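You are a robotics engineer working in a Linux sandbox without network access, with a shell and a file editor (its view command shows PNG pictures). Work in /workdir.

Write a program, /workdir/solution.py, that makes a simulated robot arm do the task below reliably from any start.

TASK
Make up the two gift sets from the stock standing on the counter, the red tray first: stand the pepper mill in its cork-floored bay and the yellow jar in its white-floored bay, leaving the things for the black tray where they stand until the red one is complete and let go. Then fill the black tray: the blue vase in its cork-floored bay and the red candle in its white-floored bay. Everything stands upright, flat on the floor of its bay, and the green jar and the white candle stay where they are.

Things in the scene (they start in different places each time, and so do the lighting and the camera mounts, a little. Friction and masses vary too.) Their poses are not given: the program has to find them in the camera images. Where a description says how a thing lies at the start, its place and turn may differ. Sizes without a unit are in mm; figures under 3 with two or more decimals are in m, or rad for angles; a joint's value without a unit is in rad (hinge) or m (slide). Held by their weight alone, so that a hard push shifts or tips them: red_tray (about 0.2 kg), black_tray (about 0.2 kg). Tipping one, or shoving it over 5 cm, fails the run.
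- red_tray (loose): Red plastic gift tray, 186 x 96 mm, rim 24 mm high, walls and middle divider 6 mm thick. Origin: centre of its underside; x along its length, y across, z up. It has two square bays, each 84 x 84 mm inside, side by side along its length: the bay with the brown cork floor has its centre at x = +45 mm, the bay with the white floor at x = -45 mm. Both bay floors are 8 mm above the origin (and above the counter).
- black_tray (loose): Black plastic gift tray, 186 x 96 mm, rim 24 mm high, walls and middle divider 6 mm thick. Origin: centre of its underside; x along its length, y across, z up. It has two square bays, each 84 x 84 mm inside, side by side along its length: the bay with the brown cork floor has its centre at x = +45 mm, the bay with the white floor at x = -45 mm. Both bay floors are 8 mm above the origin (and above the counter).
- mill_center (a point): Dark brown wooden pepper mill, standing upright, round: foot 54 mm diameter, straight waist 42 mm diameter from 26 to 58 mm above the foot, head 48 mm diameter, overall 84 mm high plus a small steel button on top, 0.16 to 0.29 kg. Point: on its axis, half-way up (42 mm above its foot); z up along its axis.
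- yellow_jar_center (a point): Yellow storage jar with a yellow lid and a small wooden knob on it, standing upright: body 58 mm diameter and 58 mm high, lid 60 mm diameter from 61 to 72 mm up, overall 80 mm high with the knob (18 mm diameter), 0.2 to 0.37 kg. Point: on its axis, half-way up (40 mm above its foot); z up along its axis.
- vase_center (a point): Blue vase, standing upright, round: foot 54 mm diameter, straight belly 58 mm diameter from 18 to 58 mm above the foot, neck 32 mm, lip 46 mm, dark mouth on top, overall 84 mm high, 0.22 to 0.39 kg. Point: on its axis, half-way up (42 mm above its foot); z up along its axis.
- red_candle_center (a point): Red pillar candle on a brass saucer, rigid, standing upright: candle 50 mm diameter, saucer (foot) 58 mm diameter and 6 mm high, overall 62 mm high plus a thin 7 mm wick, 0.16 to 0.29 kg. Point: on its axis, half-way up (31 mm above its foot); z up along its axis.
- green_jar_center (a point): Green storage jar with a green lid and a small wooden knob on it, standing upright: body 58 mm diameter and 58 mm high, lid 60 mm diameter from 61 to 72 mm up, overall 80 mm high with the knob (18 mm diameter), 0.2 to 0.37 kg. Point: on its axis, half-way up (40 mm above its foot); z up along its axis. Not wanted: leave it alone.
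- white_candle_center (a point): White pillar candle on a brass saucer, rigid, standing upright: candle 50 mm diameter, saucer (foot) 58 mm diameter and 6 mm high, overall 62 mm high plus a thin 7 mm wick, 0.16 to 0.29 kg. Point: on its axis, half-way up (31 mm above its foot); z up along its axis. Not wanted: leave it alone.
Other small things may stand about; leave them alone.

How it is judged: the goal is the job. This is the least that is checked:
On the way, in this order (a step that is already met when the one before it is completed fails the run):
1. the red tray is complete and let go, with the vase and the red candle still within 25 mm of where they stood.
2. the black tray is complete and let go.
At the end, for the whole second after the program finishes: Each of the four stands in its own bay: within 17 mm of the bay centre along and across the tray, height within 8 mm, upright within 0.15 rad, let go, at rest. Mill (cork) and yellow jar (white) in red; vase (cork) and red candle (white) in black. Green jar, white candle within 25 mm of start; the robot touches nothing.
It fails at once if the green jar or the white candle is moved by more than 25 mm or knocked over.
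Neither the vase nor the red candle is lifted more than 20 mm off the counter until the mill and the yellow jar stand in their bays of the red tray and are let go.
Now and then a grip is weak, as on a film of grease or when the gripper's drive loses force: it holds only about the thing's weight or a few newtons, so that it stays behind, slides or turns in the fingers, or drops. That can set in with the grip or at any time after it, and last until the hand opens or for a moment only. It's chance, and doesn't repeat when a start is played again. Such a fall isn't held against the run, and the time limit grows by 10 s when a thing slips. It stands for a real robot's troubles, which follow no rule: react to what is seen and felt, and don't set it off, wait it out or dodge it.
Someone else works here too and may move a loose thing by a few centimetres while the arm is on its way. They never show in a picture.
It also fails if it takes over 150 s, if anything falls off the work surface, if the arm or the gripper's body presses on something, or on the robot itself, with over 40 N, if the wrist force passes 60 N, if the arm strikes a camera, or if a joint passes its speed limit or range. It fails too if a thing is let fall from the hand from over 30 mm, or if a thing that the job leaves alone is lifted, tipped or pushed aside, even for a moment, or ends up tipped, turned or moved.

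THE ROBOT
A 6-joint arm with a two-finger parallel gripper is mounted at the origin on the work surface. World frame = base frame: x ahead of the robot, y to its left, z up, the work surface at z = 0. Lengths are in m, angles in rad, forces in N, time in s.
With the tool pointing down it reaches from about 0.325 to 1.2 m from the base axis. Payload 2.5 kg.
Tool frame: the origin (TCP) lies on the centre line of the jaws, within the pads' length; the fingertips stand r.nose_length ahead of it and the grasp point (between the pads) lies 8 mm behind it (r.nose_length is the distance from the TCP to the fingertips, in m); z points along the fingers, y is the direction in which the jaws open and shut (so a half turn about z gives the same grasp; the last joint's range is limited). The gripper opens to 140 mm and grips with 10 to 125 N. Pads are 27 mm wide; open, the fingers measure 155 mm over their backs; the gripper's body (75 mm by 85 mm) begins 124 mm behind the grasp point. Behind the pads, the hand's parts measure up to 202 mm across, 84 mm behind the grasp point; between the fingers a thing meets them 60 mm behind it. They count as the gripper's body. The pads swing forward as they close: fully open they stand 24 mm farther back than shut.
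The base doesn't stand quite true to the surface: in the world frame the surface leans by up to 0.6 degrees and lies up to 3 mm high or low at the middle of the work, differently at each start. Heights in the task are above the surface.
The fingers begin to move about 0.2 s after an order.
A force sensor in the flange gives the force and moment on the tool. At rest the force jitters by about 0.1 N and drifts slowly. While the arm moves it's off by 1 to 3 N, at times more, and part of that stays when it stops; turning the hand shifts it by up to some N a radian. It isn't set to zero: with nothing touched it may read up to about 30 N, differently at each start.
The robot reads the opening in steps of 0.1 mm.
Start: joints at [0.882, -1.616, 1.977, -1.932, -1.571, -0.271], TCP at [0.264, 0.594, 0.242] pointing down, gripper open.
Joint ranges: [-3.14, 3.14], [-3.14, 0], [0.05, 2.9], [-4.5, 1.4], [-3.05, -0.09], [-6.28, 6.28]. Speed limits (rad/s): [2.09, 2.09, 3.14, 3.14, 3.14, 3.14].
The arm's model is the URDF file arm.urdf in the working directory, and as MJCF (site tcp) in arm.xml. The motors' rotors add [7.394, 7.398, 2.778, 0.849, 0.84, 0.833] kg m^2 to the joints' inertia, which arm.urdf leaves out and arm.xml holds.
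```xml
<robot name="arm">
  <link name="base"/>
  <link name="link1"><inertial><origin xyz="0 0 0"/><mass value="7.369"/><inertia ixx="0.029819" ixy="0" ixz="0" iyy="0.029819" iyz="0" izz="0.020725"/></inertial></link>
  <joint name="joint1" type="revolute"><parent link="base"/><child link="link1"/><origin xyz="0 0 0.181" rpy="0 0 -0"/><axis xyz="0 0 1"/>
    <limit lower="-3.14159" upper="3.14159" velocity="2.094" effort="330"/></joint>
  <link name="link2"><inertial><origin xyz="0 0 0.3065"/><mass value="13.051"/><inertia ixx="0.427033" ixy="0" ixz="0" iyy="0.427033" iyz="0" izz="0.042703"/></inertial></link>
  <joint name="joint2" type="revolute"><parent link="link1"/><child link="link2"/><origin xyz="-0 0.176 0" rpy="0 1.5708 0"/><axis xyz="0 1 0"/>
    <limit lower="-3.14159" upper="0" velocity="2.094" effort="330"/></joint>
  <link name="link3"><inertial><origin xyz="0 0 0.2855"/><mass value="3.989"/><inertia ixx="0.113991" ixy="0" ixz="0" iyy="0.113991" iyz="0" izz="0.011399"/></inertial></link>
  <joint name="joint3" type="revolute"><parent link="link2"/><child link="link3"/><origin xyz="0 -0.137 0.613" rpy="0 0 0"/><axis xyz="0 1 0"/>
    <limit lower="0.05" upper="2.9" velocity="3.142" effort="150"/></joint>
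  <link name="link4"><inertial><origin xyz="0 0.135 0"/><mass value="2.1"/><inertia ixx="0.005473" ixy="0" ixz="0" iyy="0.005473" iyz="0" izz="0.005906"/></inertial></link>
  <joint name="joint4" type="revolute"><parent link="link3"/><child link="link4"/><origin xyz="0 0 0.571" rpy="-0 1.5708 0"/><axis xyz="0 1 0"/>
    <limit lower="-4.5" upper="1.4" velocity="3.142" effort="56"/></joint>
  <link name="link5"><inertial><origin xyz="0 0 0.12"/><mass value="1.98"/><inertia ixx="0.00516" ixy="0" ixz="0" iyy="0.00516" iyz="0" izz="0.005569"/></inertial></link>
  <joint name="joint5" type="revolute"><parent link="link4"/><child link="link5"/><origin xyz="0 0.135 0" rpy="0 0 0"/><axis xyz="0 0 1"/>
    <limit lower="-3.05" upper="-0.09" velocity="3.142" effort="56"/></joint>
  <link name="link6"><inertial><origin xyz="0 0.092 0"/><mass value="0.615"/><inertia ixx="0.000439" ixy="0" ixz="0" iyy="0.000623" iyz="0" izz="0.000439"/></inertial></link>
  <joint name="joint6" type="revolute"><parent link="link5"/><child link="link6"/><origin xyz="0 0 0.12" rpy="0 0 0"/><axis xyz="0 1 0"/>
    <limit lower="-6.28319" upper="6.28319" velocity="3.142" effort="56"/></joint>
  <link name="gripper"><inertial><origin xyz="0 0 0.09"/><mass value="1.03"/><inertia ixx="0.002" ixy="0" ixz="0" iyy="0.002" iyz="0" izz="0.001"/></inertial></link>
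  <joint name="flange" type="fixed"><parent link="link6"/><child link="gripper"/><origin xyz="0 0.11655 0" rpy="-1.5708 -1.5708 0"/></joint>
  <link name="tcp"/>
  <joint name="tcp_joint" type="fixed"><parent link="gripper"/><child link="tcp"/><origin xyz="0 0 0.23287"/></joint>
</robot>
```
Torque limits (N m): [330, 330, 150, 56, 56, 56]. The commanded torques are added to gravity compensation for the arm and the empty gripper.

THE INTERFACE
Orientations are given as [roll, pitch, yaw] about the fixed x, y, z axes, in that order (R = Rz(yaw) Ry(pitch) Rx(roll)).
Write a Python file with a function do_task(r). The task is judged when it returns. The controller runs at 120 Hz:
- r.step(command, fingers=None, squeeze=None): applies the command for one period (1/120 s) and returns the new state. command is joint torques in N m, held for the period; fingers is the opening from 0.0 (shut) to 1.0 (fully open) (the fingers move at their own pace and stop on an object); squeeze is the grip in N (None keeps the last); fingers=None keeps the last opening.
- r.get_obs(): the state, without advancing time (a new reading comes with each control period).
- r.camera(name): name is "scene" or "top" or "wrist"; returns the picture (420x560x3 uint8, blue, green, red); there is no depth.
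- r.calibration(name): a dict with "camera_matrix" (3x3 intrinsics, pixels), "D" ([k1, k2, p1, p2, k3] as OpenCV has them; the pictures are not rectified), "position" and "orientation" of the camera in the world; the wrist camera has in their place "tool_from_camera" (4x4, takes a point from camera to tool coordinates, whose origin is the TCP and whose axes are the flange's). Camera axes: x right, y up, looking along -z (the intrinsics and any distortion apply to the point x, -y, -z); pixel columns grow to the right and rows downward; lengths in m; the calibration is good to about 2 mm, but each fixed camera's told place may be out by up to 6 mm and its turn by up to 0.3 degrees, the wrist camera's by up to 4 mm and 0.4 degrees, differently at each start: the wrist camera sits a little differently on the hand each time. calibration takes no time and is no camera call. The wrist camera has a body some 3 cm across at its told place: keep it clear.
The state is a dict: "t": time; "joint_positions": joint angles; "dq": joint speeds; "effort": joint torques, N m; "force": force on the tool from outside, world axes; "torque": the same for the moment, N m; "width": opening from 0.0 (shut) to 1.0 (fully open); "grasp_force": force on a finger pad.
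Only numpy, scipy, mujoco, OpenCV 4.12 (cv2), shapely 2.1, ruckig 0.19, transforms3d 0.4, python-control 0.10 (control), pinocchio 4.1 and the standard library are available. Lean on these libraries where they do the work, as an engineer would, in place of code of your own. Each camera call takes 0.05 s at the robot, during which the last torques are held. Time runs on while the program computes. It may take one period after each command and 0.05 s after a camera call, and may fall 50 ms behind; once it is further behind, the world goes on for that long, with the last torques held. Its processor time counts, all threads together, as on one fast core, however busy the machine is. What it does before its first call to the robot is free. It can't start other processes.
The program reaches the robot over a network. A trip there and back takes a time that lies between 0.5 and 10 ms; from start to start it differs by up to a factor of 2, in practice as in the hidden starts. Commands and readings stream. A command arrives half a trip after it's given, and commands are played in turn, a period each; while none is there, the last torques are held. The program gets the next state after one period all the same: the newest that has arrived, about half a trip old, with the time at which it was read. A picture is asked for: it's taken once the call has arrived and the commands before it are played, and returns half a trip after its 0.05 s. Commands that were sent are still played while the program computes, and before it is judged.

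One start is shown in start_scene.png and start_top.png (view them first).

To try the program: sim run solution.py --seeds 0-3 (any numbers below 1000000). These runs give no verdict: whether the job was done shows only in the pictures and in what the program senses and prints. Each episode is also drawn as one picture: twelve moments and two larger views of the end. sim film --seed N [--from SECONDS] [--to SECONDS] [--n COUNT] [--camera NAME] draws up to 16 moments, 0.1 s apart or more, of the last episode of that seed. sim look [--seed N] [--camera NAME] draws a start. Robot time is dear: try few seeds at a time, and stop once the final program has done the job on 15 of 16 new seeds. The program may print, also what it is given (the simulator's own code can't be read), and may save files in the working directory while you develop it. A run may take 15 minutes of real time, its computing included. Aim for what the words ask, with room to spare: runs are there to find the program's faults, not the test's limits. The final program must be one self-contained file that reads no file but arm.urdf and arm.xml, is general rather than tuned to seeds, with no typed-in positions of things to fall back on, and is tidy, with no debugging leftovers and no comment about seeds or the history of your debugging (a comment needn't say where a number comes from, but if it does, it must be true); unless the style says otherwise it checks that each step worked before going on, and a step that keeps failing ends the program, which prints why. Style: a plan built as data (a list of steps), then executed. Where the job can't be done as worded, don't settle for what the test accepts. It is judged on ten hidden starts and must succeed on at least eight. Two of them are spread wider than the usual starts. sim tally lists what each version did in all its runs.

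View /workdir/start_scene.png

View /workdir/start_top.png

```bash
cd /workdir; ls -la; cat arm.xml; sim --help; sim run --help; sim look --help; sim film --help; nproc; python3 --version
```

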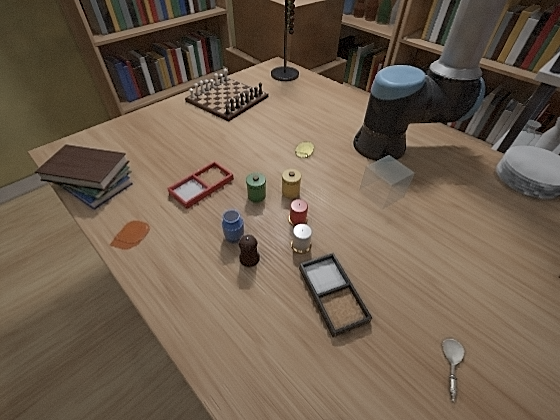

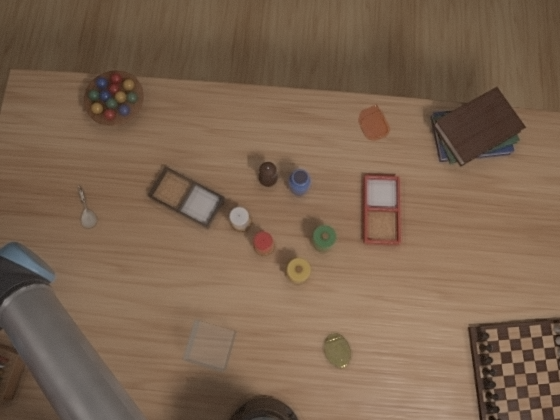

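```text
total 664
drwxr-xr-x  3 agent agent   4096 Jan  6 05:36 .
drwxr-xr-x 23 root  root    4096 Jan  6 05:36 ..
-rw-r--r--  1 agent agent   2862 Jan  1  1970 arm.urdf
-rw-r--r--  1 agent agent   1916 Jan  1  1970 arm.xml
drwxr-xr-x  2 agent agent   4096 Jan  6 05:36 pics
-rw-r--r--  1 agent agent 374511 Jan  1  1970 start_scene.png
-rw-r--r--  1 agent agent 279893 Jan  1  1970 start_top.png
<mujoco model="arm">
  <compiler angle="radian" eulerseq="XYZ"/>
  <worldbody>
    <body name="link1" pos="0 0 0.181" euler="0 0 -0">
      <joint name="joint1" axis="0 0 1" range="-3.14159 3.14159" armature="7.39"/>
      <inertial pos="0 0 0" mass="7.369" fullinertia="0.029819 0.029819 0.020725 0 0 0"/>
      <body name="link2" pos="-0 0.176 0" euler="0 1.5708 0">
        <joint name="joint2" axis="0 1 0" range="-3.14159 0" armature="7.4"/>
        <inertial pos="0 0 0.3065" mass="13.051" fullinertia="0.427033 0.427033 0.042703 0 0 0"/>
        <body name="link3" pos="0 -0.137 0.613" euler="0 0 0">
          <joint name="joint3" axis="0 1 0" range="0.05 2.9" armature="2.78"/>
          <inertial pos="0 0 0.2855" mass="3.989" fullinertia="0.113991 0.113991 0.011399 0 0 0"/>
          <body name="link4" pos="0 0 0.571" euler="-0 1.5708 0">
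            <joint name="joint4" axis="0 1 0" range="-4.5 1.4" armature="0.849"/>
            <inertial pos="0 0.135 0" mass="2.1" fullinertia="0.005473 0.005473 0.005906 0 0 0"/>
            <body name="link5" pos="0 0.135 0" euler="0 0 0">
              <joint name="joint5" axis="0 0 1" range="-3.05 -0.09" armature="0.84"/>
              <inertial pos="0 0 0.12" mass="1.98" fullinertia="0.00516 0.00516 0.005569 0 0 0"/>
              <body name="link6" pos="0 0 0.12" euler="0 0 0">
                <joint name="joint6" axis="0 1 0" range="-6.28319 6.28319" armature="0.833"/>
                <inertial pos="0 0.092 0" mass="0.615" fullinertia="0.000439 0.000623 0.000439 0 0 0"/>
                <body name="gripper" pos="0 0.11655 0" euler="-1.5708 -1.5708 0">
                  <inertial pos="0 0 0.090" mass="1.03" diaginertia="0.002 0.002 0.001"/>
                  <site name="tcp" pos="0 0 0.23287"/>
                </body>
              </body>
            </body>
          </body>
        </body>
      </body>
    </body>
  </worldbody>
</mujoco>usage: sim [-h] {run,look,film,tally} ...

positional arguments:
  {run,look,film,tally}

options:
  -h, --help            show this help message and exit
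usage: sim run [-h] [--seeds SEEDS] [--film] program

positional arguments:
  program

options:
  -h, --help     show this help message and exit
  --seeds SEEDS
  --film
usage: sim look [-h] [--seed SEED] [--camera CAMERA]

options:
  -h, --help       show this help message and exit
  --seed SEED
  --camera CAMERA
usage: sim film [-h] [--seed SEED] [--from START] [--to STOP] [--n N]
                [--camera CAMERA]

options:
  -h, --help       show this help message and exit
  --seed SEED
  --from START
  --to STOP
  --n N
  --camera CAMERA
4
Python 3.13.15
```

```bash
cd /workdir; for s in 1 2 3; do sim look --seed $s; done; sim look --seed 1 --camera wrist; ls -la pics; sim tally
```

```text
picture: /workdir/pics/look_1.png
picture: /workdir/pics/look_2.png
picture: /workdir/pics/look_3.png
picture: /workdir/pics/look_4.png
total 1368
drwxr-xr-x 2 agent agent   4096 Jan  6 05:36 .
drwxr-xr-x 3 agent agent   4096 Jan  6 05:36 ..
-rw-r--r-- 1 agent agent 367348 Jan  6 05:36 look_1.png
-rw-r--r-- 1 agent agent 359727 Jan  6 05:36 look_2.png
-rw-r--r-- 1 agent agent 359825 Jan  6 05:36 look_3.png
-rw-r--r-- 1 agent agent 300614 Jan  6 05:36 look_4.png
no runs yet
```

```bash
cd /workdir; for s in 1 2 3 4 5 6 7 8 9 10 11 12; do sim look --seed $s --camera top; done; python3 -c "
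import cv2,numpy as np
im=[cv2.imread(f'pics/look_{i}.png') for i in range(5,17)]
cv2.imwrite('m.png',np.vstack([np.hstack(im[i*3:i*3+3]) for i in range(4)]))
im=[cv2.imread(f'pics/look_{i}.png') for i in range(1,5)]
cv2.imwrite('m2.png',np.vstack([np.hstack(im[i*2:i*2+2]) for i in range(2)]))
"
```

View /workdir/m.png

View /workdir/m2.png

```text
picture: /workdir/pics/look_5.png
picture: /workdir/pics/look_6.png
picture: /workdir/pics/look_7.png
picture: /workdir/pics/look_8.png
picture: /workdir/pics/look_9.png
picture: /workdir/pics/look_10.png
picture: /workdir/pics/look_11.png
picture: /workdir/pics/look_12.png
picture: /workdir/pics/look_13.png
picture: /workdir/pics/look_14.png
picture: /workdir/pics/look_15.png
picture: /workdir/pics/look_16.png
```

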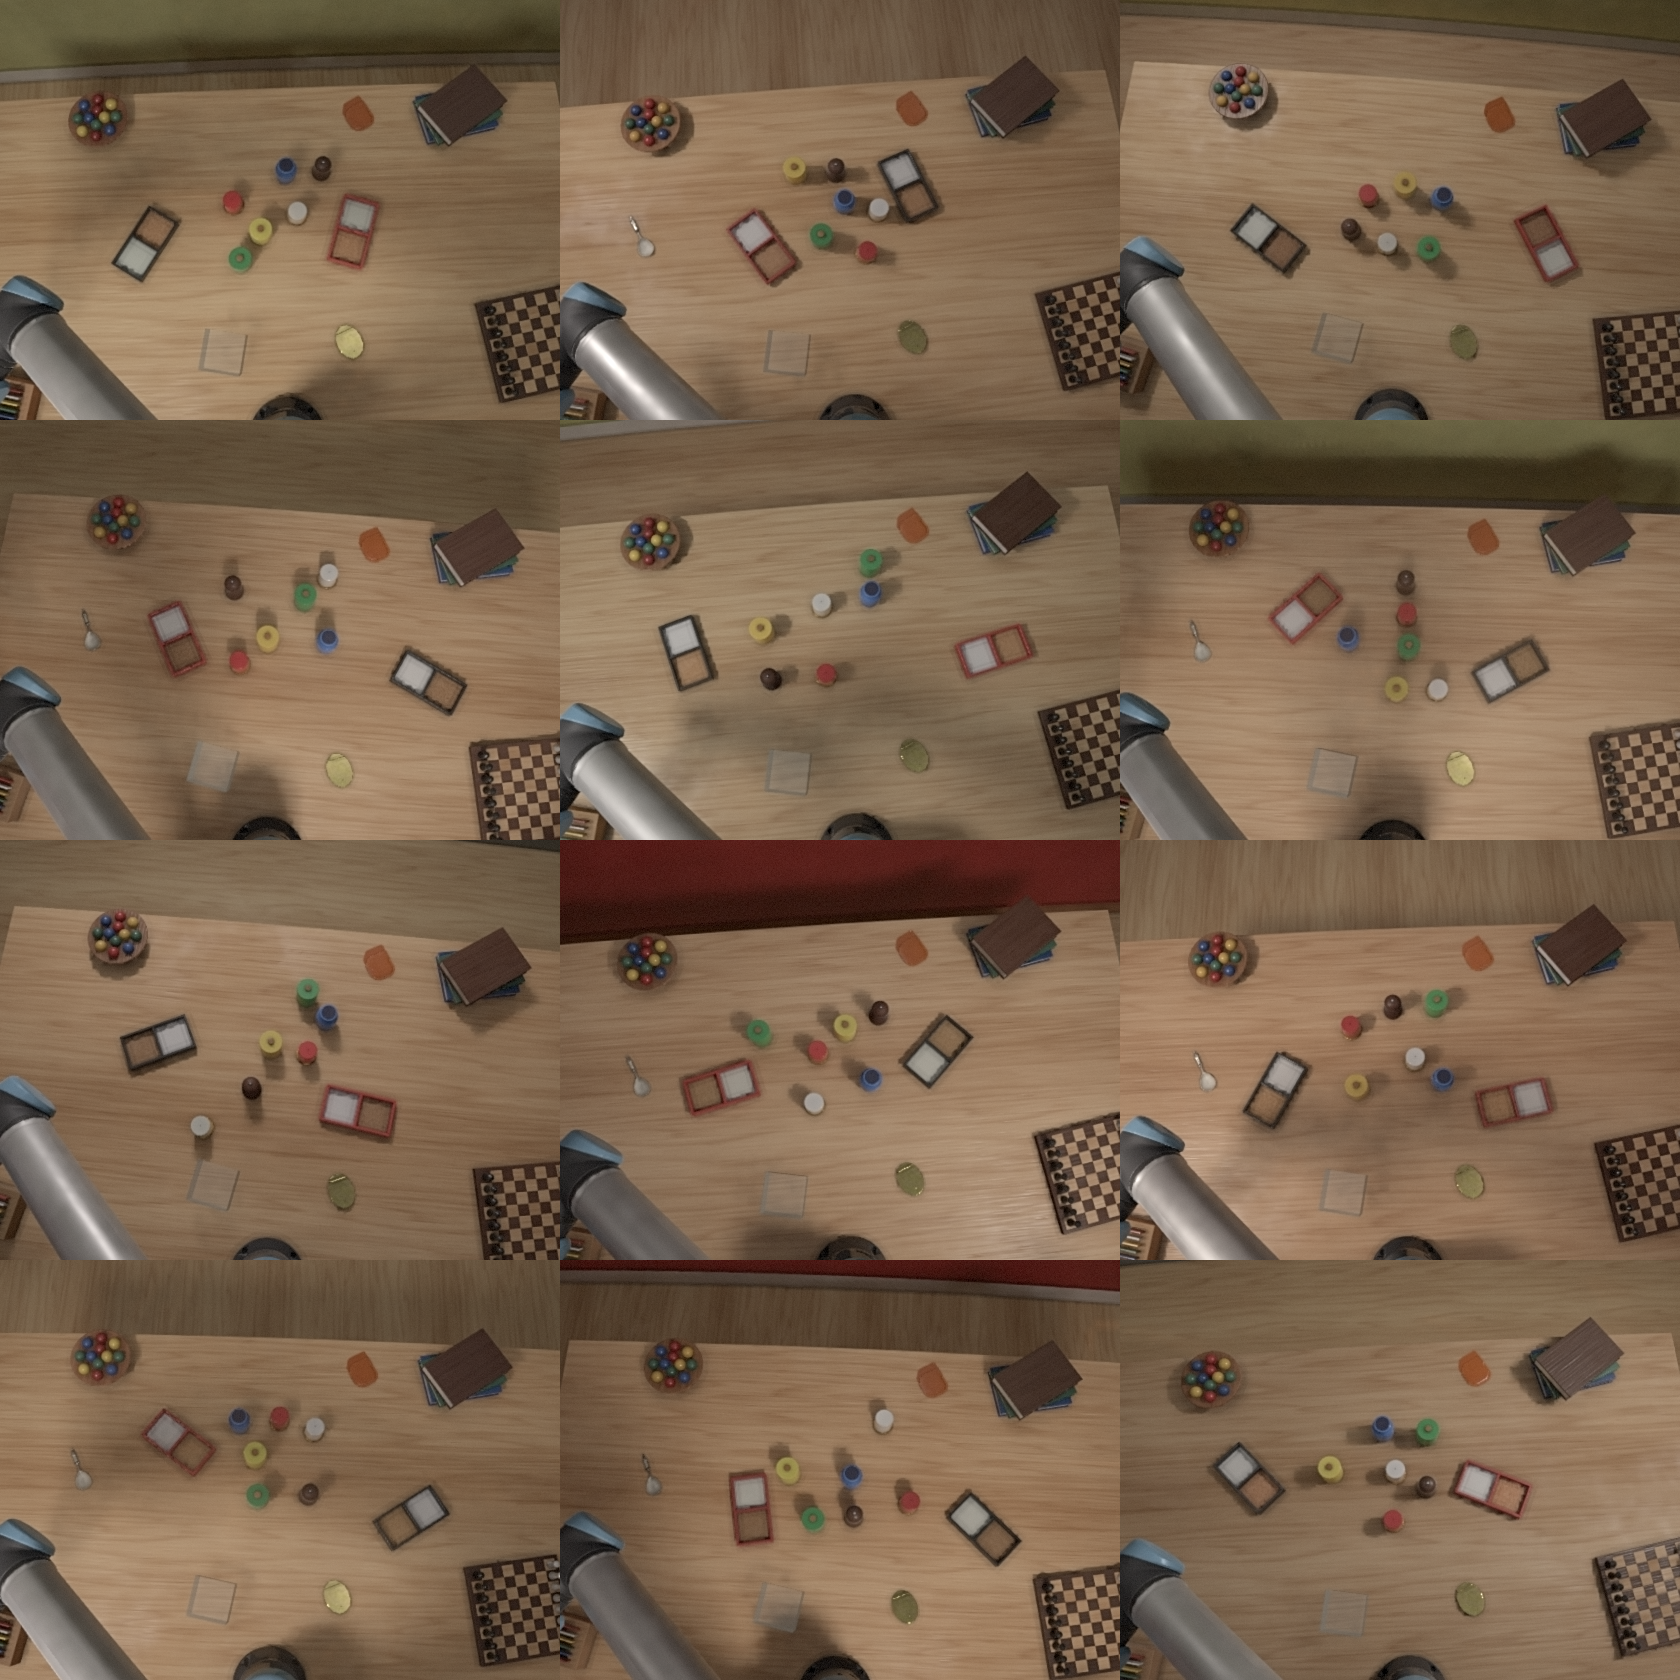

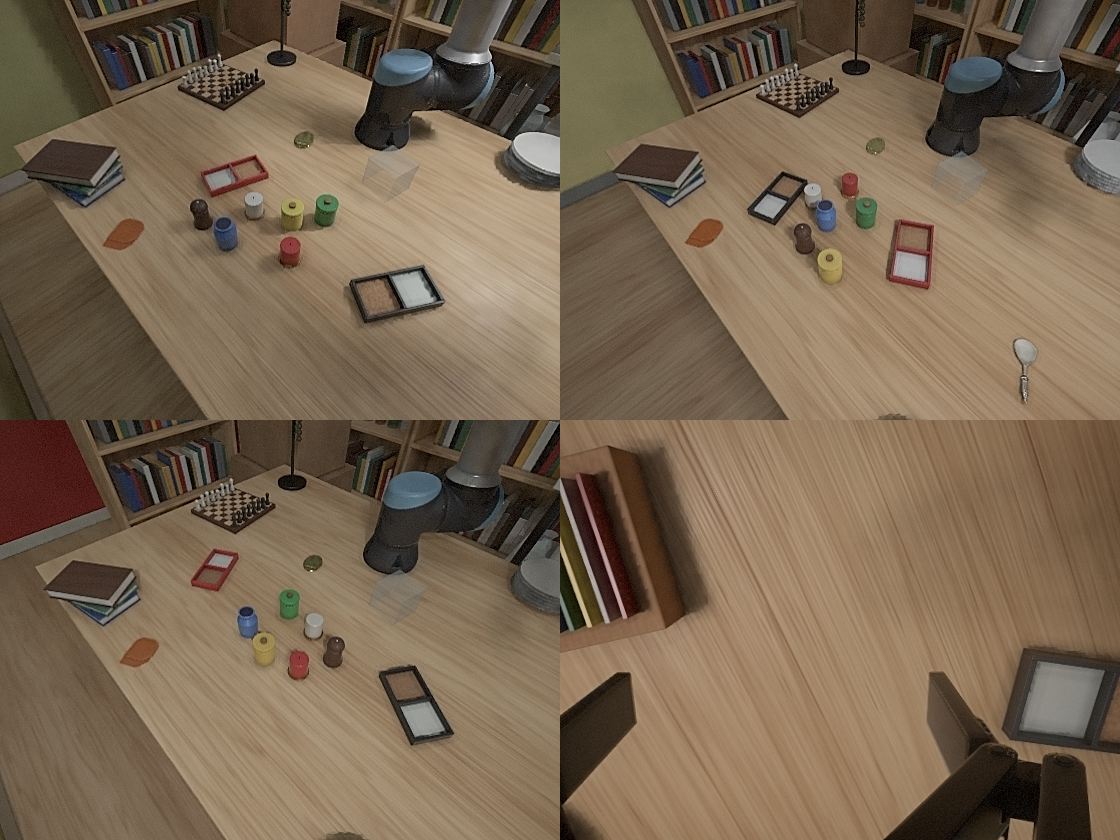

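```bash
mkdir -p /workdir/dev /workdir/data; cd /workdir; cat > dev/probe.py <<'EOF'
import numpy as np, pinocchio as pin, cv2, pickle, time, os
from scipy.spatial.transform import Rotation as Rot
DT=1/120
class Arm:
    def __init__(s,r):
        s.m=pin.buildModelFromUrdf('arm.urdf'); s.m.gravity.setZero()
        s.m.armature[:]=[7.394,7.398,2.778,0.849,0.84,0.833]
        s.d=s.m.createData(); s.f=s.m.getFrameId('tcp'); s.r=r
        s.o=r.get_obs(); s.q=np.array(s.o['joint_positions']); s.v=np.zeros(6); s.I=np.zeros(6); s.log=[]
        s.fing=1.0
    def fk(s,q):
        pin.framesForwardKinematics(s.m,s.d,q); return s.d.oMf[s.f].homogeneous.copy()
    def ik(s,p,R,q):
        q=q.copy()
        for _ in range(20):
            T=s.fk(q); e=np.r_[p-T[:3,3],pin.log3(R@T[:3,:3].T)]
            if np.abs(e).max()<1e-8: break
            q+=np.linalg.solve(pin.computeFrameJacobian(s.m,s.d,q,s.f,pin.LOCAL_WORLD_ALIGNED),e)
        return q
    def tick(s,qn):
        v=(qn-s.q)/DT; a=(v-s.v)/DT
        q=np.array(s.o['joint_positions']); dq=np.array(s.o['dq'])
        e=s.q-s.v*DT-q; w=15
        s.I+=e*DT
        tau=pin.rnea(s.m,s.d,q,s.v,a+w*w*e+1.8*w*(s.v-a*DT-dq)+w**3*0.2*s.I).copy()
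        ff=pin.rnea(s.m,s.d,q,s.v,a).copy()
        s.log.append(np.r_[s.o['t'],q,dq,s.q,s.v,tau,ff,s.o['force'],s.o['torque'],s.o['width'],s.o['grasp_force'],s.o['effort']])
        s.q,s.v=qn,v
        s.o=s.r.step(tau,fingers=s.fing,squeeze=40)
    def wait(s,T):
        for _ in range(int(T/DT)): s.tick(s.q)
    def move(s,p,R,T):
        T0=s.fk(s.q); w=pin.log3(R@T0[:3,:3].T); n=int(T/DT)
        for i in range(1,n+1):
            u=i/n; u=u**3*(10-15*u+6*u*u)
            s.tick(s.ik(T0[:3,3]+u*(np.array(p)-T0[:3,3]),pin.exp3(u*w)@T0[:3,:3],s.q))
        s.wait(0.4)
def down(y): return Rot.from_euler('xyz',[np.pi,0,y]).as_matrix()
def do_task(r):
    a=Arm(r); print(r.nose_length,r.get_obs(),a.fk(a.q))
    cal={n:r.calibration(n) for n in('scene','top','wrist')}; print(cal)
    shots=[]
    def snap(n):
        im=r.camera(n); shots.append((n,im,a.fk(np.array(a.o['joint_positions'])),a.o['width'])); a.wait(0.1)
    a.wait(0.2)
    for n in cal: snap(n)
    T=a.fk(a.q); y0=np.arctan2(T[1,0],T[0,0]); print(y0)
    for p,y in [((0.55,0.2,0.30),y0),((0.6,0,0.30),y0-1.5),((0.6,-0.2,0.30),y0-3.0),((0.6,0,0.22),y0-3.0),((0.6,0,0.16),y0-1.5)]:
        a.move(p,down(y),2.0); snap('wrist'); print(a.q)
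    snap('top');snap('scene')
    for f in (0.6,0.42,0.0):
        a.fing=f; a.wait(1.2); snap('wrist'); snap('scene')
    pickle.dump((cal,shots,np.array(a.log)),open(f'data/probe{len(os.listdir("data"))}.pkl','wb'))
EOF
time sim run dev/probe.py --seeds 2; ls data pics
```

```text
seed 2: ran (19.56 s)
  peaks (forces smoothed over 0.04 s; joint_speed as a share of its limit): {'wrist_N': 1.17, 'joint_speed': 0.45}; upsets: ['mill was moved 19 mm at 12.0 s']
  printed:
    0.011 {'t': 0.0, 'joint_positions': array([ 0.8820038 , -1.61592761,  1.97830448, -1.93160964, -1.57080197,
           -0.27099592]), 'dq': array([-0.00019444, -0.00026871,  0.00038942,  0.00022447,  0.00037956,
           -0.00048193]), 'effort': array([ 9.05270017e-02, -4.07624407e+01, -4.45476528e+01, -4.25497061e+00,
           -9.07072170e-03, -8.39389311e-03]), 'force': array([ -0.65881111,  -5.86681974, -23.73157891]), 'torque': array([ 0.2270971 ,  0.31192009, -0.08222655]), 'grasp_force': 0.0, 'width': 0.9995999999999998} [[ 4.05743454e-01  9.13986471e-01 -9.90762575e-04  2.63378988e-01]
     [ 9.13985752e-01 -4.05744455e-01 -1.21783478e-03  5.93653627e-01]
     [-1.51508094e-03 -4.11414386e-04 -9.99998768e-01  2.41347670e-01]
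     [ 0.00000000e+00  0.00000000e+00  0.00000000e+00  1.00000000e+00]]
    {'scene': {'camera_matrix': array([[305.82153877,   0.        , 278.45562484],
           [  0.        , 305.82153877, 212.99822763],
           [  0.        ,   0.        ,   1.        ]]), 'D': array([0.0059916, 0.       , 0.       , 0.       , 0.       ]), 'position': array([0.92395306, 0.40610527, 0.6956656 ]), 'orientation': array([0.6915602 , 0.01217001, 2.39351093])}, 'top': {'camera_matrix': array([[522.77650669,   0.        , 275.14440839],
           [  0.        , 522.77650669, 213.22140623],
           [  0.        ,   0.        ,   1.        ]]), 'D': array([-0.08270958,  0.        ,  0.        ,  0.        ,  0.        ]), 'position': array([0.24697804, 0.02387382, 1.39721145]), 'orientation': array([ 0.23313549,  0.00430952, -1.64994619])}, 'wrist': {'camera_matrix': array([[450.80085321,   0.        , 270.95784486],
           [  0.        , 450.80085321, 207.72633745],
           [  0.        ,   0.        ,   1.        ]]), 'D': array([-0.03330676,  0.        ,  0.        ,  0.        ,  0.        ]), 'tool_from_camera': array([[ 8.73357931e-05,  9.67929431e-01,  2.51222231e-01,
             8.40303253e-02],
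           [ 9.99999764e-01,  8.65972230e-05, -6.81292308e-04,
             2.22255125e-02],
           [-6.81198024e-04,  2.51222231e-01, -9.67929195e-01,
            -2.12617254e-01],
           [ 0.00000000e+00,  0.00000000e+00,  0.00000000e+00,
             1.00000000e+00]])}}
    1.153003715347625
    [ 0.04688988 -1.76188368  1.99772476 -1.80664146 -1.57079468 -1.10611017]
    [-0.29422758 -1.73511453  1.97618405 -1.81187339 -1.57079266  0.05277238]
    [-0.60046338 -1.6774347   1.92712531 -1.82049777 -1.57079516  1.24653658]
    [-0.29422685 -1.68949486  2.08551965 -1.96683214 -1.57079626  1.55277311]
    [-0.29422758 -1.63875667  2.15763648 -2.08968367 -1.57079266  0.05277238]
seed 2 drawn, picture: /workdir/pics/film_1_2.png
1 run
data:
probe0.pkl

pics:
film_1_2.png
look_1.png
look_10.png
look_11.png
look_12.png
look_13.png
look_14.png
look_15.png
look_16.png
look_2.png
look_3.png
look_4.png
look_5.png
look_6.png
look_7.png
look_8.png
look_9.png

real	0m24.152s
user	0m0.039s
sys	0m0.004s
```

```bash
cd /workdir; cat > dev/v.py <<'EOF'
import pickle,cv2,numpy as np
cal,shots,L=pickle.load(open('data/probe0.pkl','rb'))
im=[s[1] for s in shots][2:14]
cv2.imwrite('m.png',np.vstack([np.hstack(im[i*3:i*3+3]) for i in range(4)]))
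print([ (s[0],s[3]) for s in shots])
np.set_printoptions(precision=3,suppress=True,linewidth=200)
t=L[:,0];q=L[:,1:7];dq=L[:,7:13];qd=L[:,13:19];vd=L[:,19:25];tau=L[:,25:31];ff=L[:,31:37]
print('err mrad',np.abs(qd-vd/120-q).max(0)*1e3)
for j in range(6):
    m=np.abs(vd[:,j])>0.02
    if m.sum()<10: continue
    A=np.c_[np.sign(vd[m,j]),vd[m,j],ff[m,j],np.ones(m.sum())]
    print(j,np.linalg.lstsq(A,(tau-ff)[m,j],rcond=None)[0])
print(np.unique(np.round(np.diff(t)*1e3,1),return_counts=True))
print(L[-450::10,[0,43,44]].T)
try:
    import matplotlib; print('mpl')
except Exception as e: print(e)
EOF
python3 dev/v.py
```

View /workdir/m.png

View /workdir/pics/film_1_2.png

```text
[('scene', 0.9995999999999998), ('top', 0.9995999999999998), ('wrist', 0.9995999999999998), ('wrist', 0.9995999999999998), ('wrist', 0.9995999999999998), ('wrist', 0.9995999999999998), ('wrist', 0.9995999999999998), ('wrist', 0.9995999999999998), ('top', 0.9995999999999998), ('scene', 0.9995999999999998), ('wrist', 0.6003428571428571), ('scene', 0.6003428571428571), ('wrist', 0.4196571428571428), ('scene', 0.4196571428571428), ('wrist', 0.0), ('scene', 0.0)]
err mrad [0.89  0.374 0.305 0.227 0.169 1.714]
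0 [-0.067  5.346 -0.001  0.02 ]
1 [-0.03   5.515  0.004  0.015]
2 [-0.007  2.132 -0.003 -0.004]
3 [-0.007  0.664 -0.002 -0.002]
5 [-0.02   0.593 -0.01   0.003]
(array([ 8.3,  8.4, 58.3, 58.4, 66.6, 66.7]), array([1381,  690,    6,    3,    2,    5]))
[[14.192 14.275 14.358 14.442 14.525 14.608 14.692 14.775 14.858 14.942 15.075 15.208 15.292 15.375 15.458 15.542 15.625 15.708 15.792 15.875 15.958 16.042 16.125 16.208 16.292 16.375 16.517 16.6
  16.733 16.817 16.9   16.983 17.067 17.15  17.233 17.317 17.4   17.483 17.567 17.65  17.733 17.817 17.9   18.042 18.175]
 [ 0.603  0.6    0.6    0.6    0.6    0.6    0.6    0.6    0.6    0.6    0.6    0.6    0.6    0.6    0.583  0.44   0.42   0.42   0.42   0.42   0.42   0.42   0.42   0.42   0.42   0.42   0.42   0.42
   0.42   0.42   0.42   0.378  0.23   0.082  0.001  0.     0.     0.     0.     0.     0.     0.     0.     0.     0.   ]
 [ 0.     0.     0.     0.     0.     0.     0.     0.     0.     0.     0.     0.     0.     0.     0.     0.     0.     0.     0.     0.     0.     0.     0.     0.     0.     0.     0.     0.
   0.     0.     0.     0.     0.     0.     0.     0.     0.     0.     0.     0.     0.     0.     0.     0.     0.   ]]
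mpl
```

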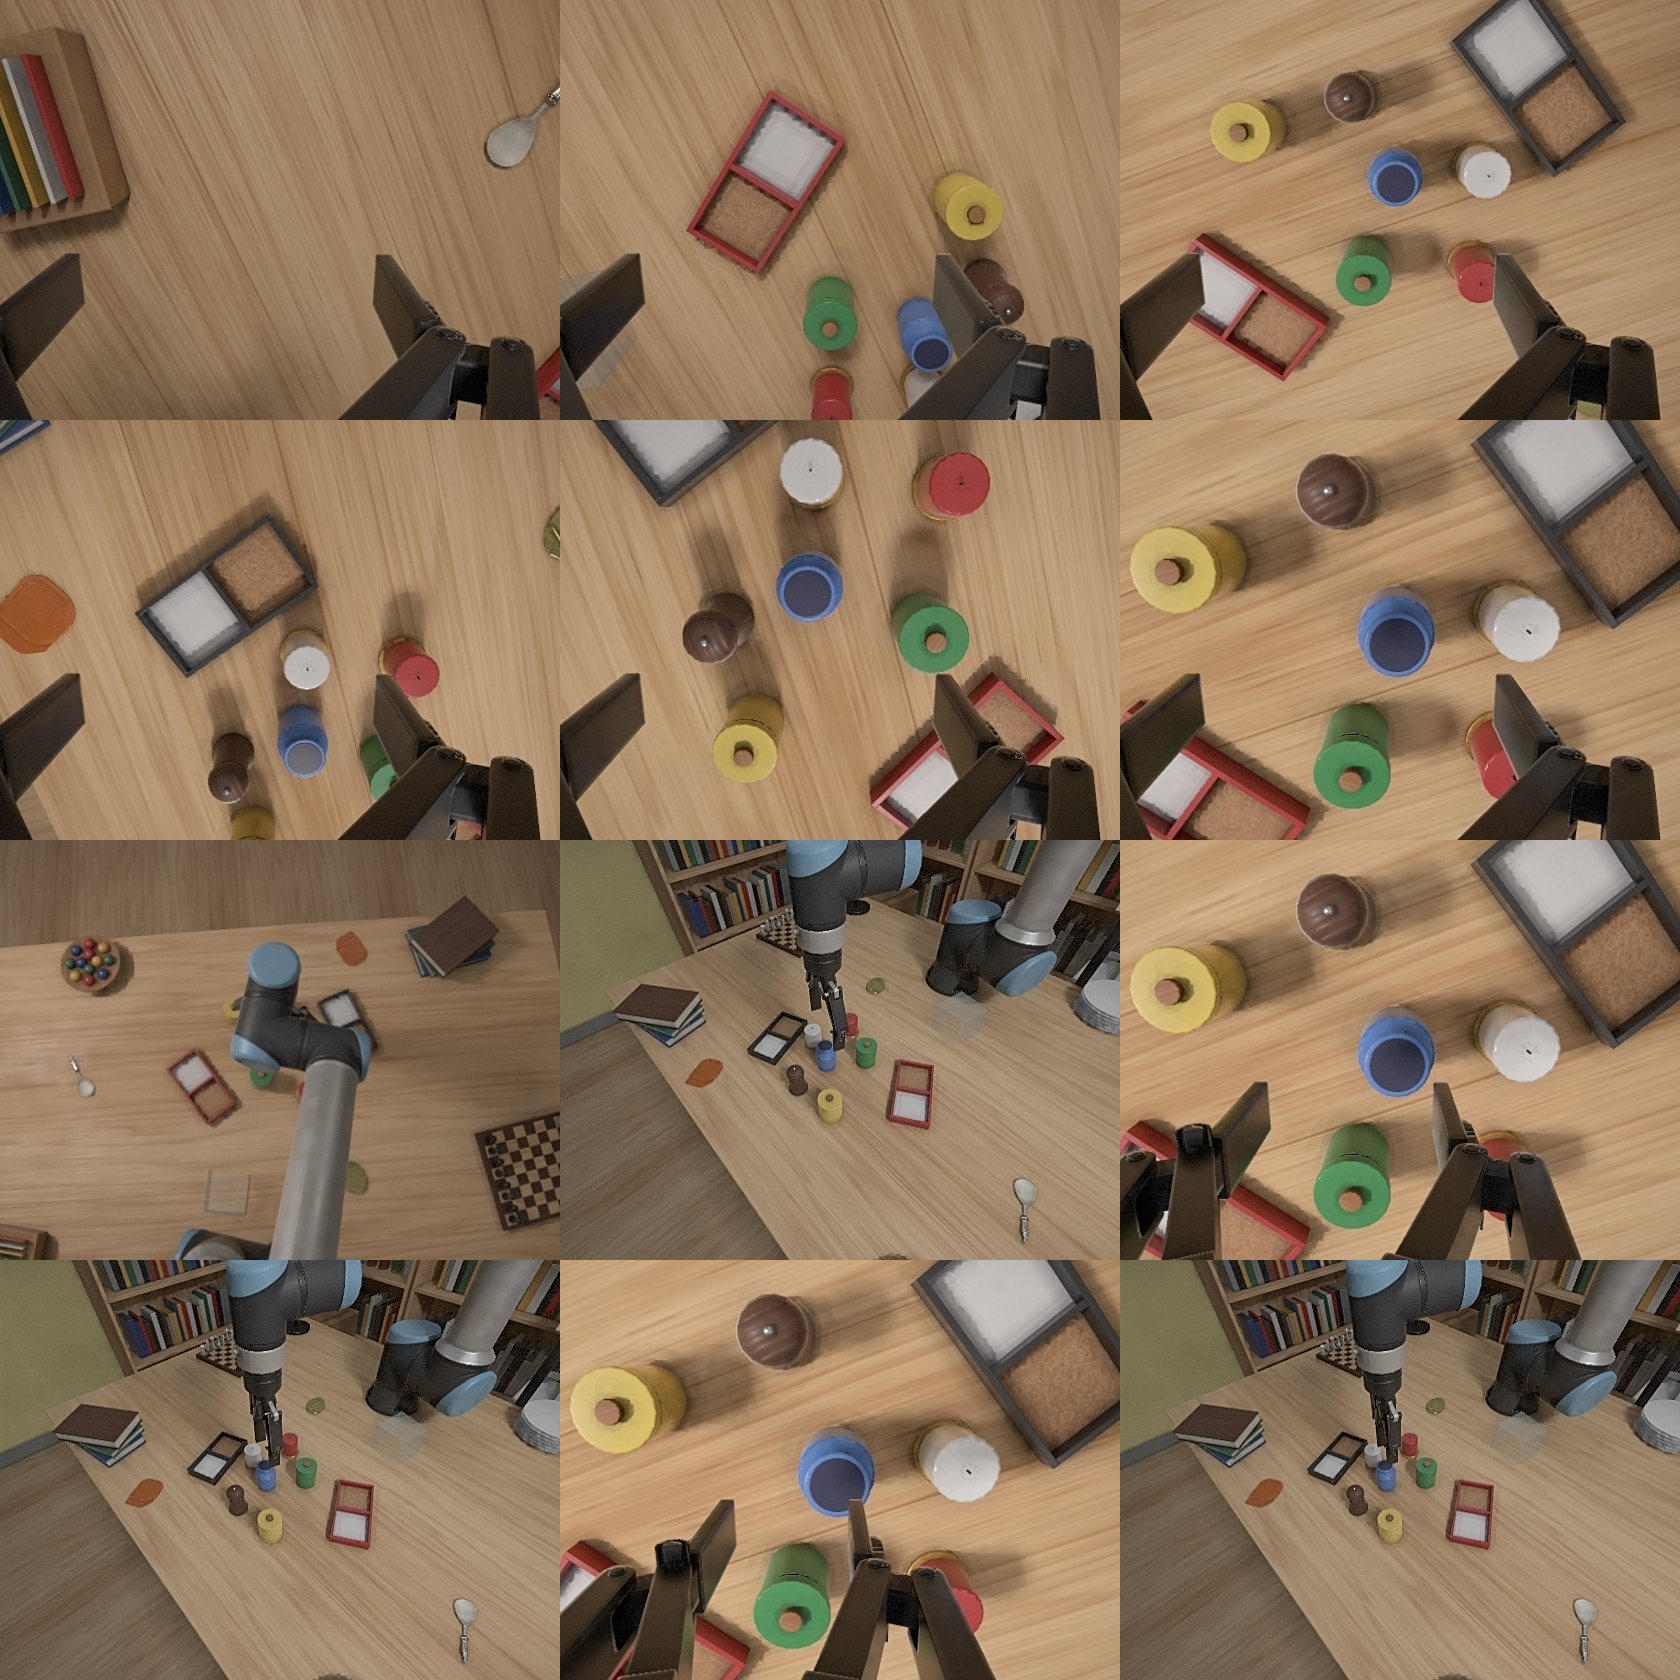

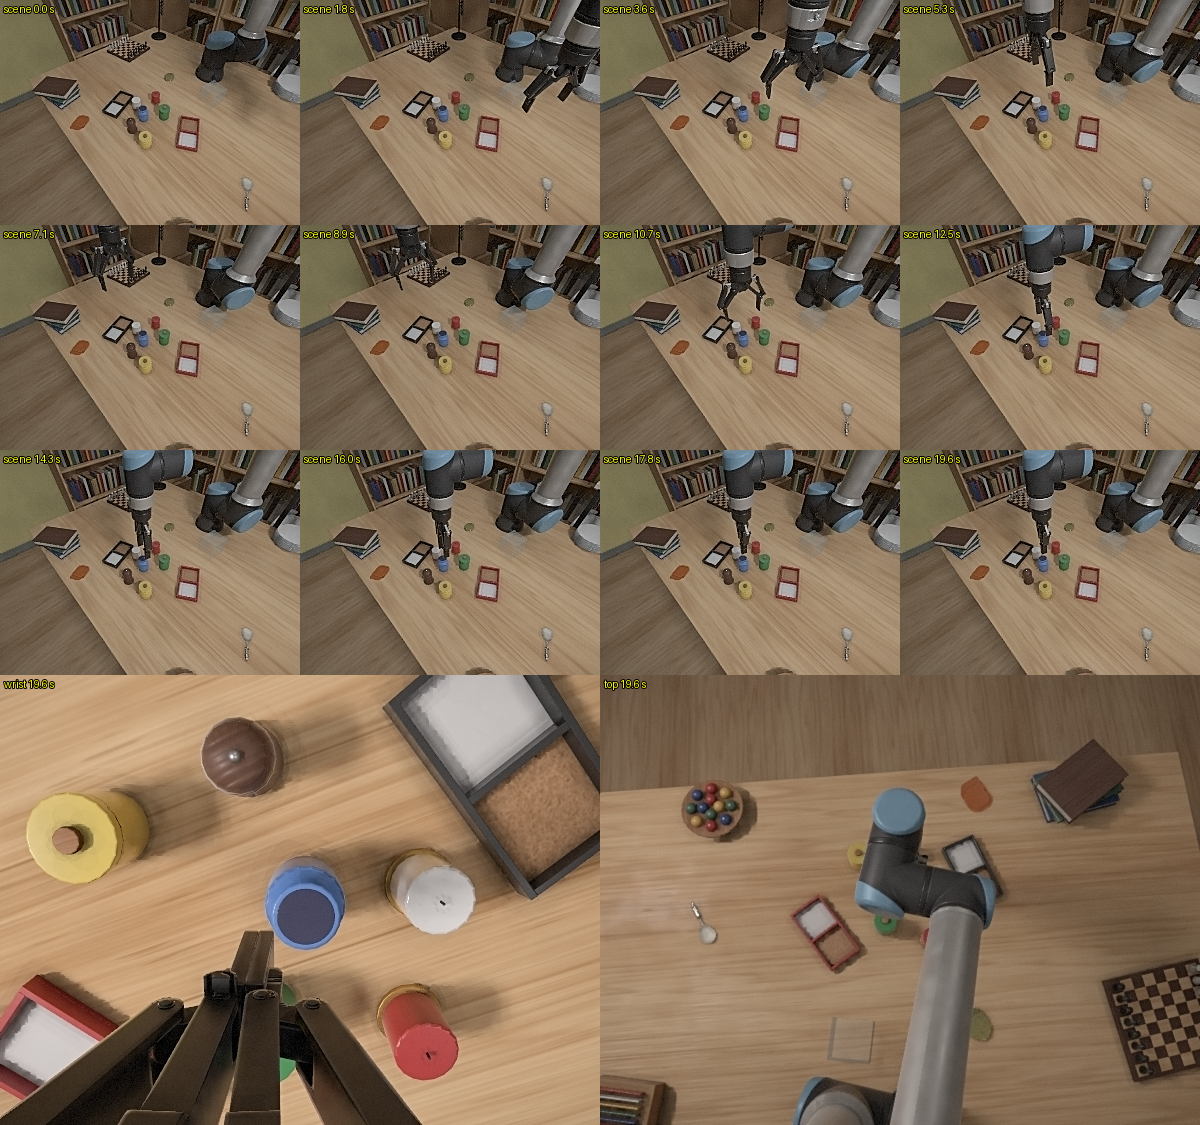

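```bash
cd /workdir; cat > dev/col.py <<'EOF'
import cv2,numpy as np,pickle
np.set_printoptions(precision=2,suppress=True,linewidth=200)
im=[cv2.imread(f'pics/look_{i}.png') for i in range(5,17)]
M=np.vstack([np.hstack(im[i*3:i*3+3]) for i in range(4)])
P=dict(
yel=[(254,231),(788,169),(1399,183),(261,638),(755,629),(1390,689),(265,1042),(839,1026),(1350,1086),(249,1453),(781,1468),(1323,1468)],
red=[(232,201),(868,251),(1368,194),(238,661),(826,674),(1407,612),(308,1051),(818,1050),(1351,1026),(280,1416),(910,1501),(1393,1520)],
mill=[(322,170),(836,171),(1351,232),(233,590),(771,682),(1406,584),(251,1090),(879,1015),(1393,1009),(309,1497),(853,1519),(1427,1490)],
white=[(297,212),(879,209),(1387,243),(328,574),(821,603),(1438,689),(201,1126),(814,1103),(1415,1057),(315,1428),(884,1419),(1395,1469)],
green=[(234,258),(815,235),(1422,247),(299,595),(864,560),(1402,645),(302,990),(752,1031),(1430,1001),(251,1495),(806,1519),(1421,1430)],
blue=[(286,177),(845,208),(1443,204),(327,648),(870,601),(1348,645),(328,1024),(871,1086),(1443,1086),(240,1428),(852,1483),(1383,1435)],
cork=[(155,228),(914,200),(1284,249),(183,654),(692,668),(1524,660),(143,1050),(948,1038),(1267,1105),(193,1450),(997,1540),(1260,1491)],
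wfl=[(135,258),(902,170),(1254,227),(171,623),(681,637),(1495,680),(175,1038),(926,1064),(1285,1074),(165,1432),(969,1514),(1237,1466)],
gold=[(349,341),(913,337),(1463,342),(339,769),(914,755),(1461,768),(341,1192),(909,1179),(1469,1181),(337,1596),(904,1606),(1470,1599)])
def f(c): c=np.log(c+4.); return np.array([c[2]-c[1],c[0]-c[1],c[1]])
W=[np.median(i[130:330,130:450].reshape(-1,3),0) for i in im]
print(np.array([f(w) for w in W]).T)
for k,v in P.items():
    print(k); print(np.array([f(M[y-1:y+2,x-1:x+2].mean((0,1)))-f(w) for (x,y),w in zip(v,W)]).T)
cal,shots,L=pickle.load(open('data/probe0.pkl','rb'))
I=shots[7][1]; w=np.median(I[:250].reshape(-1,3),0); print(f(w))
for k,(x,y) in dict(yel=(25,150),yelside=(108,140),mill=(200,60),mill2=(235,80),shadow=(262,65),sh2=(295,320),blue=(275,183),mouth=(275,225),white=(395,220),wside=(372,190),green=(210,350),red=(375,345),redtray=(170,400),black=(440,140),black2=(490,195),cork=(490,130),corkd=(450,125),wfl=(440,40),finger=(400,300),saucer=(357,190)).items(): print(k,f(I[y-1:y+2,x-1:x+2].mean((0,1)))-f(w))
cv2.imwrite('m.png',np.hstack([cv2.resize(shots[9][1][0:250,150:400],None,fx=3.5,fy=3.5,interpolation=cv2.INTER_CUBIC),cv2.resize(shots[3][1][150:400,310:560],None,fx=3.5,fy=3.5,interpolation=cv2.INTER_CUBIC)]))
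EOF
python3 dev/col.py
```

View /workdir/m.png

```text
[[ 0.19  0.2   0.19  0.21  0.17  0.2   0.21  0.2   0.24  0.21  0.23  0.19]
 [-0.28 -0.27 -0.25 -0.25 -0.25 -0.24 -0.26 -0.23 -0.25 -0.26 -0.27 -0.24]
 [ 4.75  4.78  4.76  4.8   4.75  4.8   4.74  4.83  4.72  4.72  4.8   4.77]]
yel
[[-0.11 -0.04 -0.02 -0.06 -0.02 -0.06 -0.09 -0.11 -0.05 -0.12 -0.14 -0.1 ]
 [-0.29 -0.27 -0.25 -0.28 -0.23 -0.26 -0.21 -0.29 -0.25 -0.29 -0.3  -0.28]
 [ 0.29  0.14  0.08  0.18  0.23  0.03  0.21  0.13  0.13  0.1   0.15  0.14]]
red
[[ 0.72  0.67  0.57  0.64  0.68  0.56  0.61  0.63  0.59  0.59  0.58  0.63]
 [ 0.22  0.24  0.22  0.22  0.23  0.15  0.25  0.2   0.21  0.2   0.23  0.22]
 [-0.69 -0.83 -0.61 -0.64 -0.74 -0.73 -0.57 -0.68 -0.57 -0.74 -0.74 -0.66]]
mill
[[ 0.11  0.12  0.2   0.1   0.16  0.06  0.23  0.16  0.16  0.07  0.05  0.11]
 [ 0.05  0.08 -0.07  0.04  0.04  0.04  0.02  0.03  0.05  0.06  0.07  0.02]
 [-0.92 -0.95 -1.24 -0.74 -1.04 -0.7  -1.27 -0.96 -0.9  -0.64 -0.63 -0.9 ]]
white
[[-0.15 -0.16 -0.14 -0.18 -0.15 -0.14 -0.18 -0.17 -0.19 -0.17 -0.19 -0.16]
 [ 0.21  0.24  0.19  0.21  0.22  0.2   0.2   0.2   0.21  0.23  0.23  0.21]
 [ 0.28  0.21  0.14  0.28  0.34  0.26  0.19  0.25  0.3   0.21  0.28  0.29]]
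green
[[-0.52 -0.55 -0.62 -0.63 -0.58 -0.47 -0.53 -0.58 -0.66 -0.46 -0.65 -0.65]
 [-0.14 -0.14 -0.17 -0.15 -0.13 -0.14 -0.05 -0.18 -0.18 -0.11 -0.15 -0.17]
 [-0.01 -0.19 -0.07 -0.06  0.02 -0.2   0.09 -0.2   0.11 -0.06 -0.11  0.01]]
blue
[[-0.34 -0.34 -0.4  -0.36 -0.34 -0.28 -0.35 -0.38 -0.4  -0.28 -0.4  -0.37]
 [ 0.54  0.55  0.58  0.52  0.54  0.49  0.54  0.52  0.54  0.48  0.55  0.53]
 [-0.41 -0.5  -0.85 -0.05 -0.19 -0.42 -0.75 -0.27 -0.42 -0.4  -0.24 -0.43]]
cork
[[ 0.07  0.07  0.09  0.06  0.06  0.02  0.03  0.02  0.03  0.05  0.01  0.08]
 [-0.02 -0.02 -0.02 -0.04 -0.02 -0.04  0.01 -0.05 -0.04 -0.05  0.   -0.02]
 [-0.1  -0.24 -0.3  -0.42  0.07 -0.14 -0.17 -0.15 -0.04 -0.22 -0.2  -0.11]]
wfl
[[-0.19 -0.16 -0.17 -0.17 -0.15 -0.16 -0.18 -0.17 -0.18 -0.16 -0.2  -0.16]
 [ 0.2   0.24  0.19  0.21  0.23  0.2   0.24  0.16  0.21  0.22  0.2   0.2 ]
 [ 0.34  0.21  0.26  0.08  0.42  0.31  0.31  0.26  0.38  0.08  0.26  0.26]]
gold
[[-0.12 -0.11 -0.11 -0.13 -0.1  -0.12 -0.13 -0.13 -0.15 -0.13 -0.14 -0.11]
 [-0.11 -0.14 -0.17 -0.14 -0.17 -0.13 -0.14 -0.19 -0.17 -0.11 -0.16 -0.17]
 [ 0.43 -0.24 -0.23  0.29 -0.14  0.37 -0.19 -0.18  0.09  0.41 -0.2  -0.04]]
[ 0.21 -0.28  4.96]
yel [-0.1  -0.09  0.28]
yelside [ 0.04 -0.49 -0.42]
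mill [ 0.08  0.12 -0.62]
mill2 [ 0.14  0.05 -0.99]
shadow [ 0.   -0.   -0.38]
sh2 [ 0.01 -0.01 -0.29]
blue [-0.5   0.63 -0.43]
mouth [-0.2   0.54 -0.87]
white [-0.18  0.27  0.31]
wside [-0.13  0.22 -0.01]
green [-0.73 -0.14 -0.01]
red [ 0.68  0.27 -0.69]
redtray [ 0.47  0.17 -0.53]
black [-0.02  0.07 -0.66]
black2 [-0.17  0.26 -0.59]
cork [ 0.08 -0.04 -0.27]
corkd [ 0.1  -0.06 -0.77]
wfl [-0.19  0.27  0.27]
finger [-0.03  0.07 -0.91]
saucer [ 0.07 -0.29 -0.87]
```

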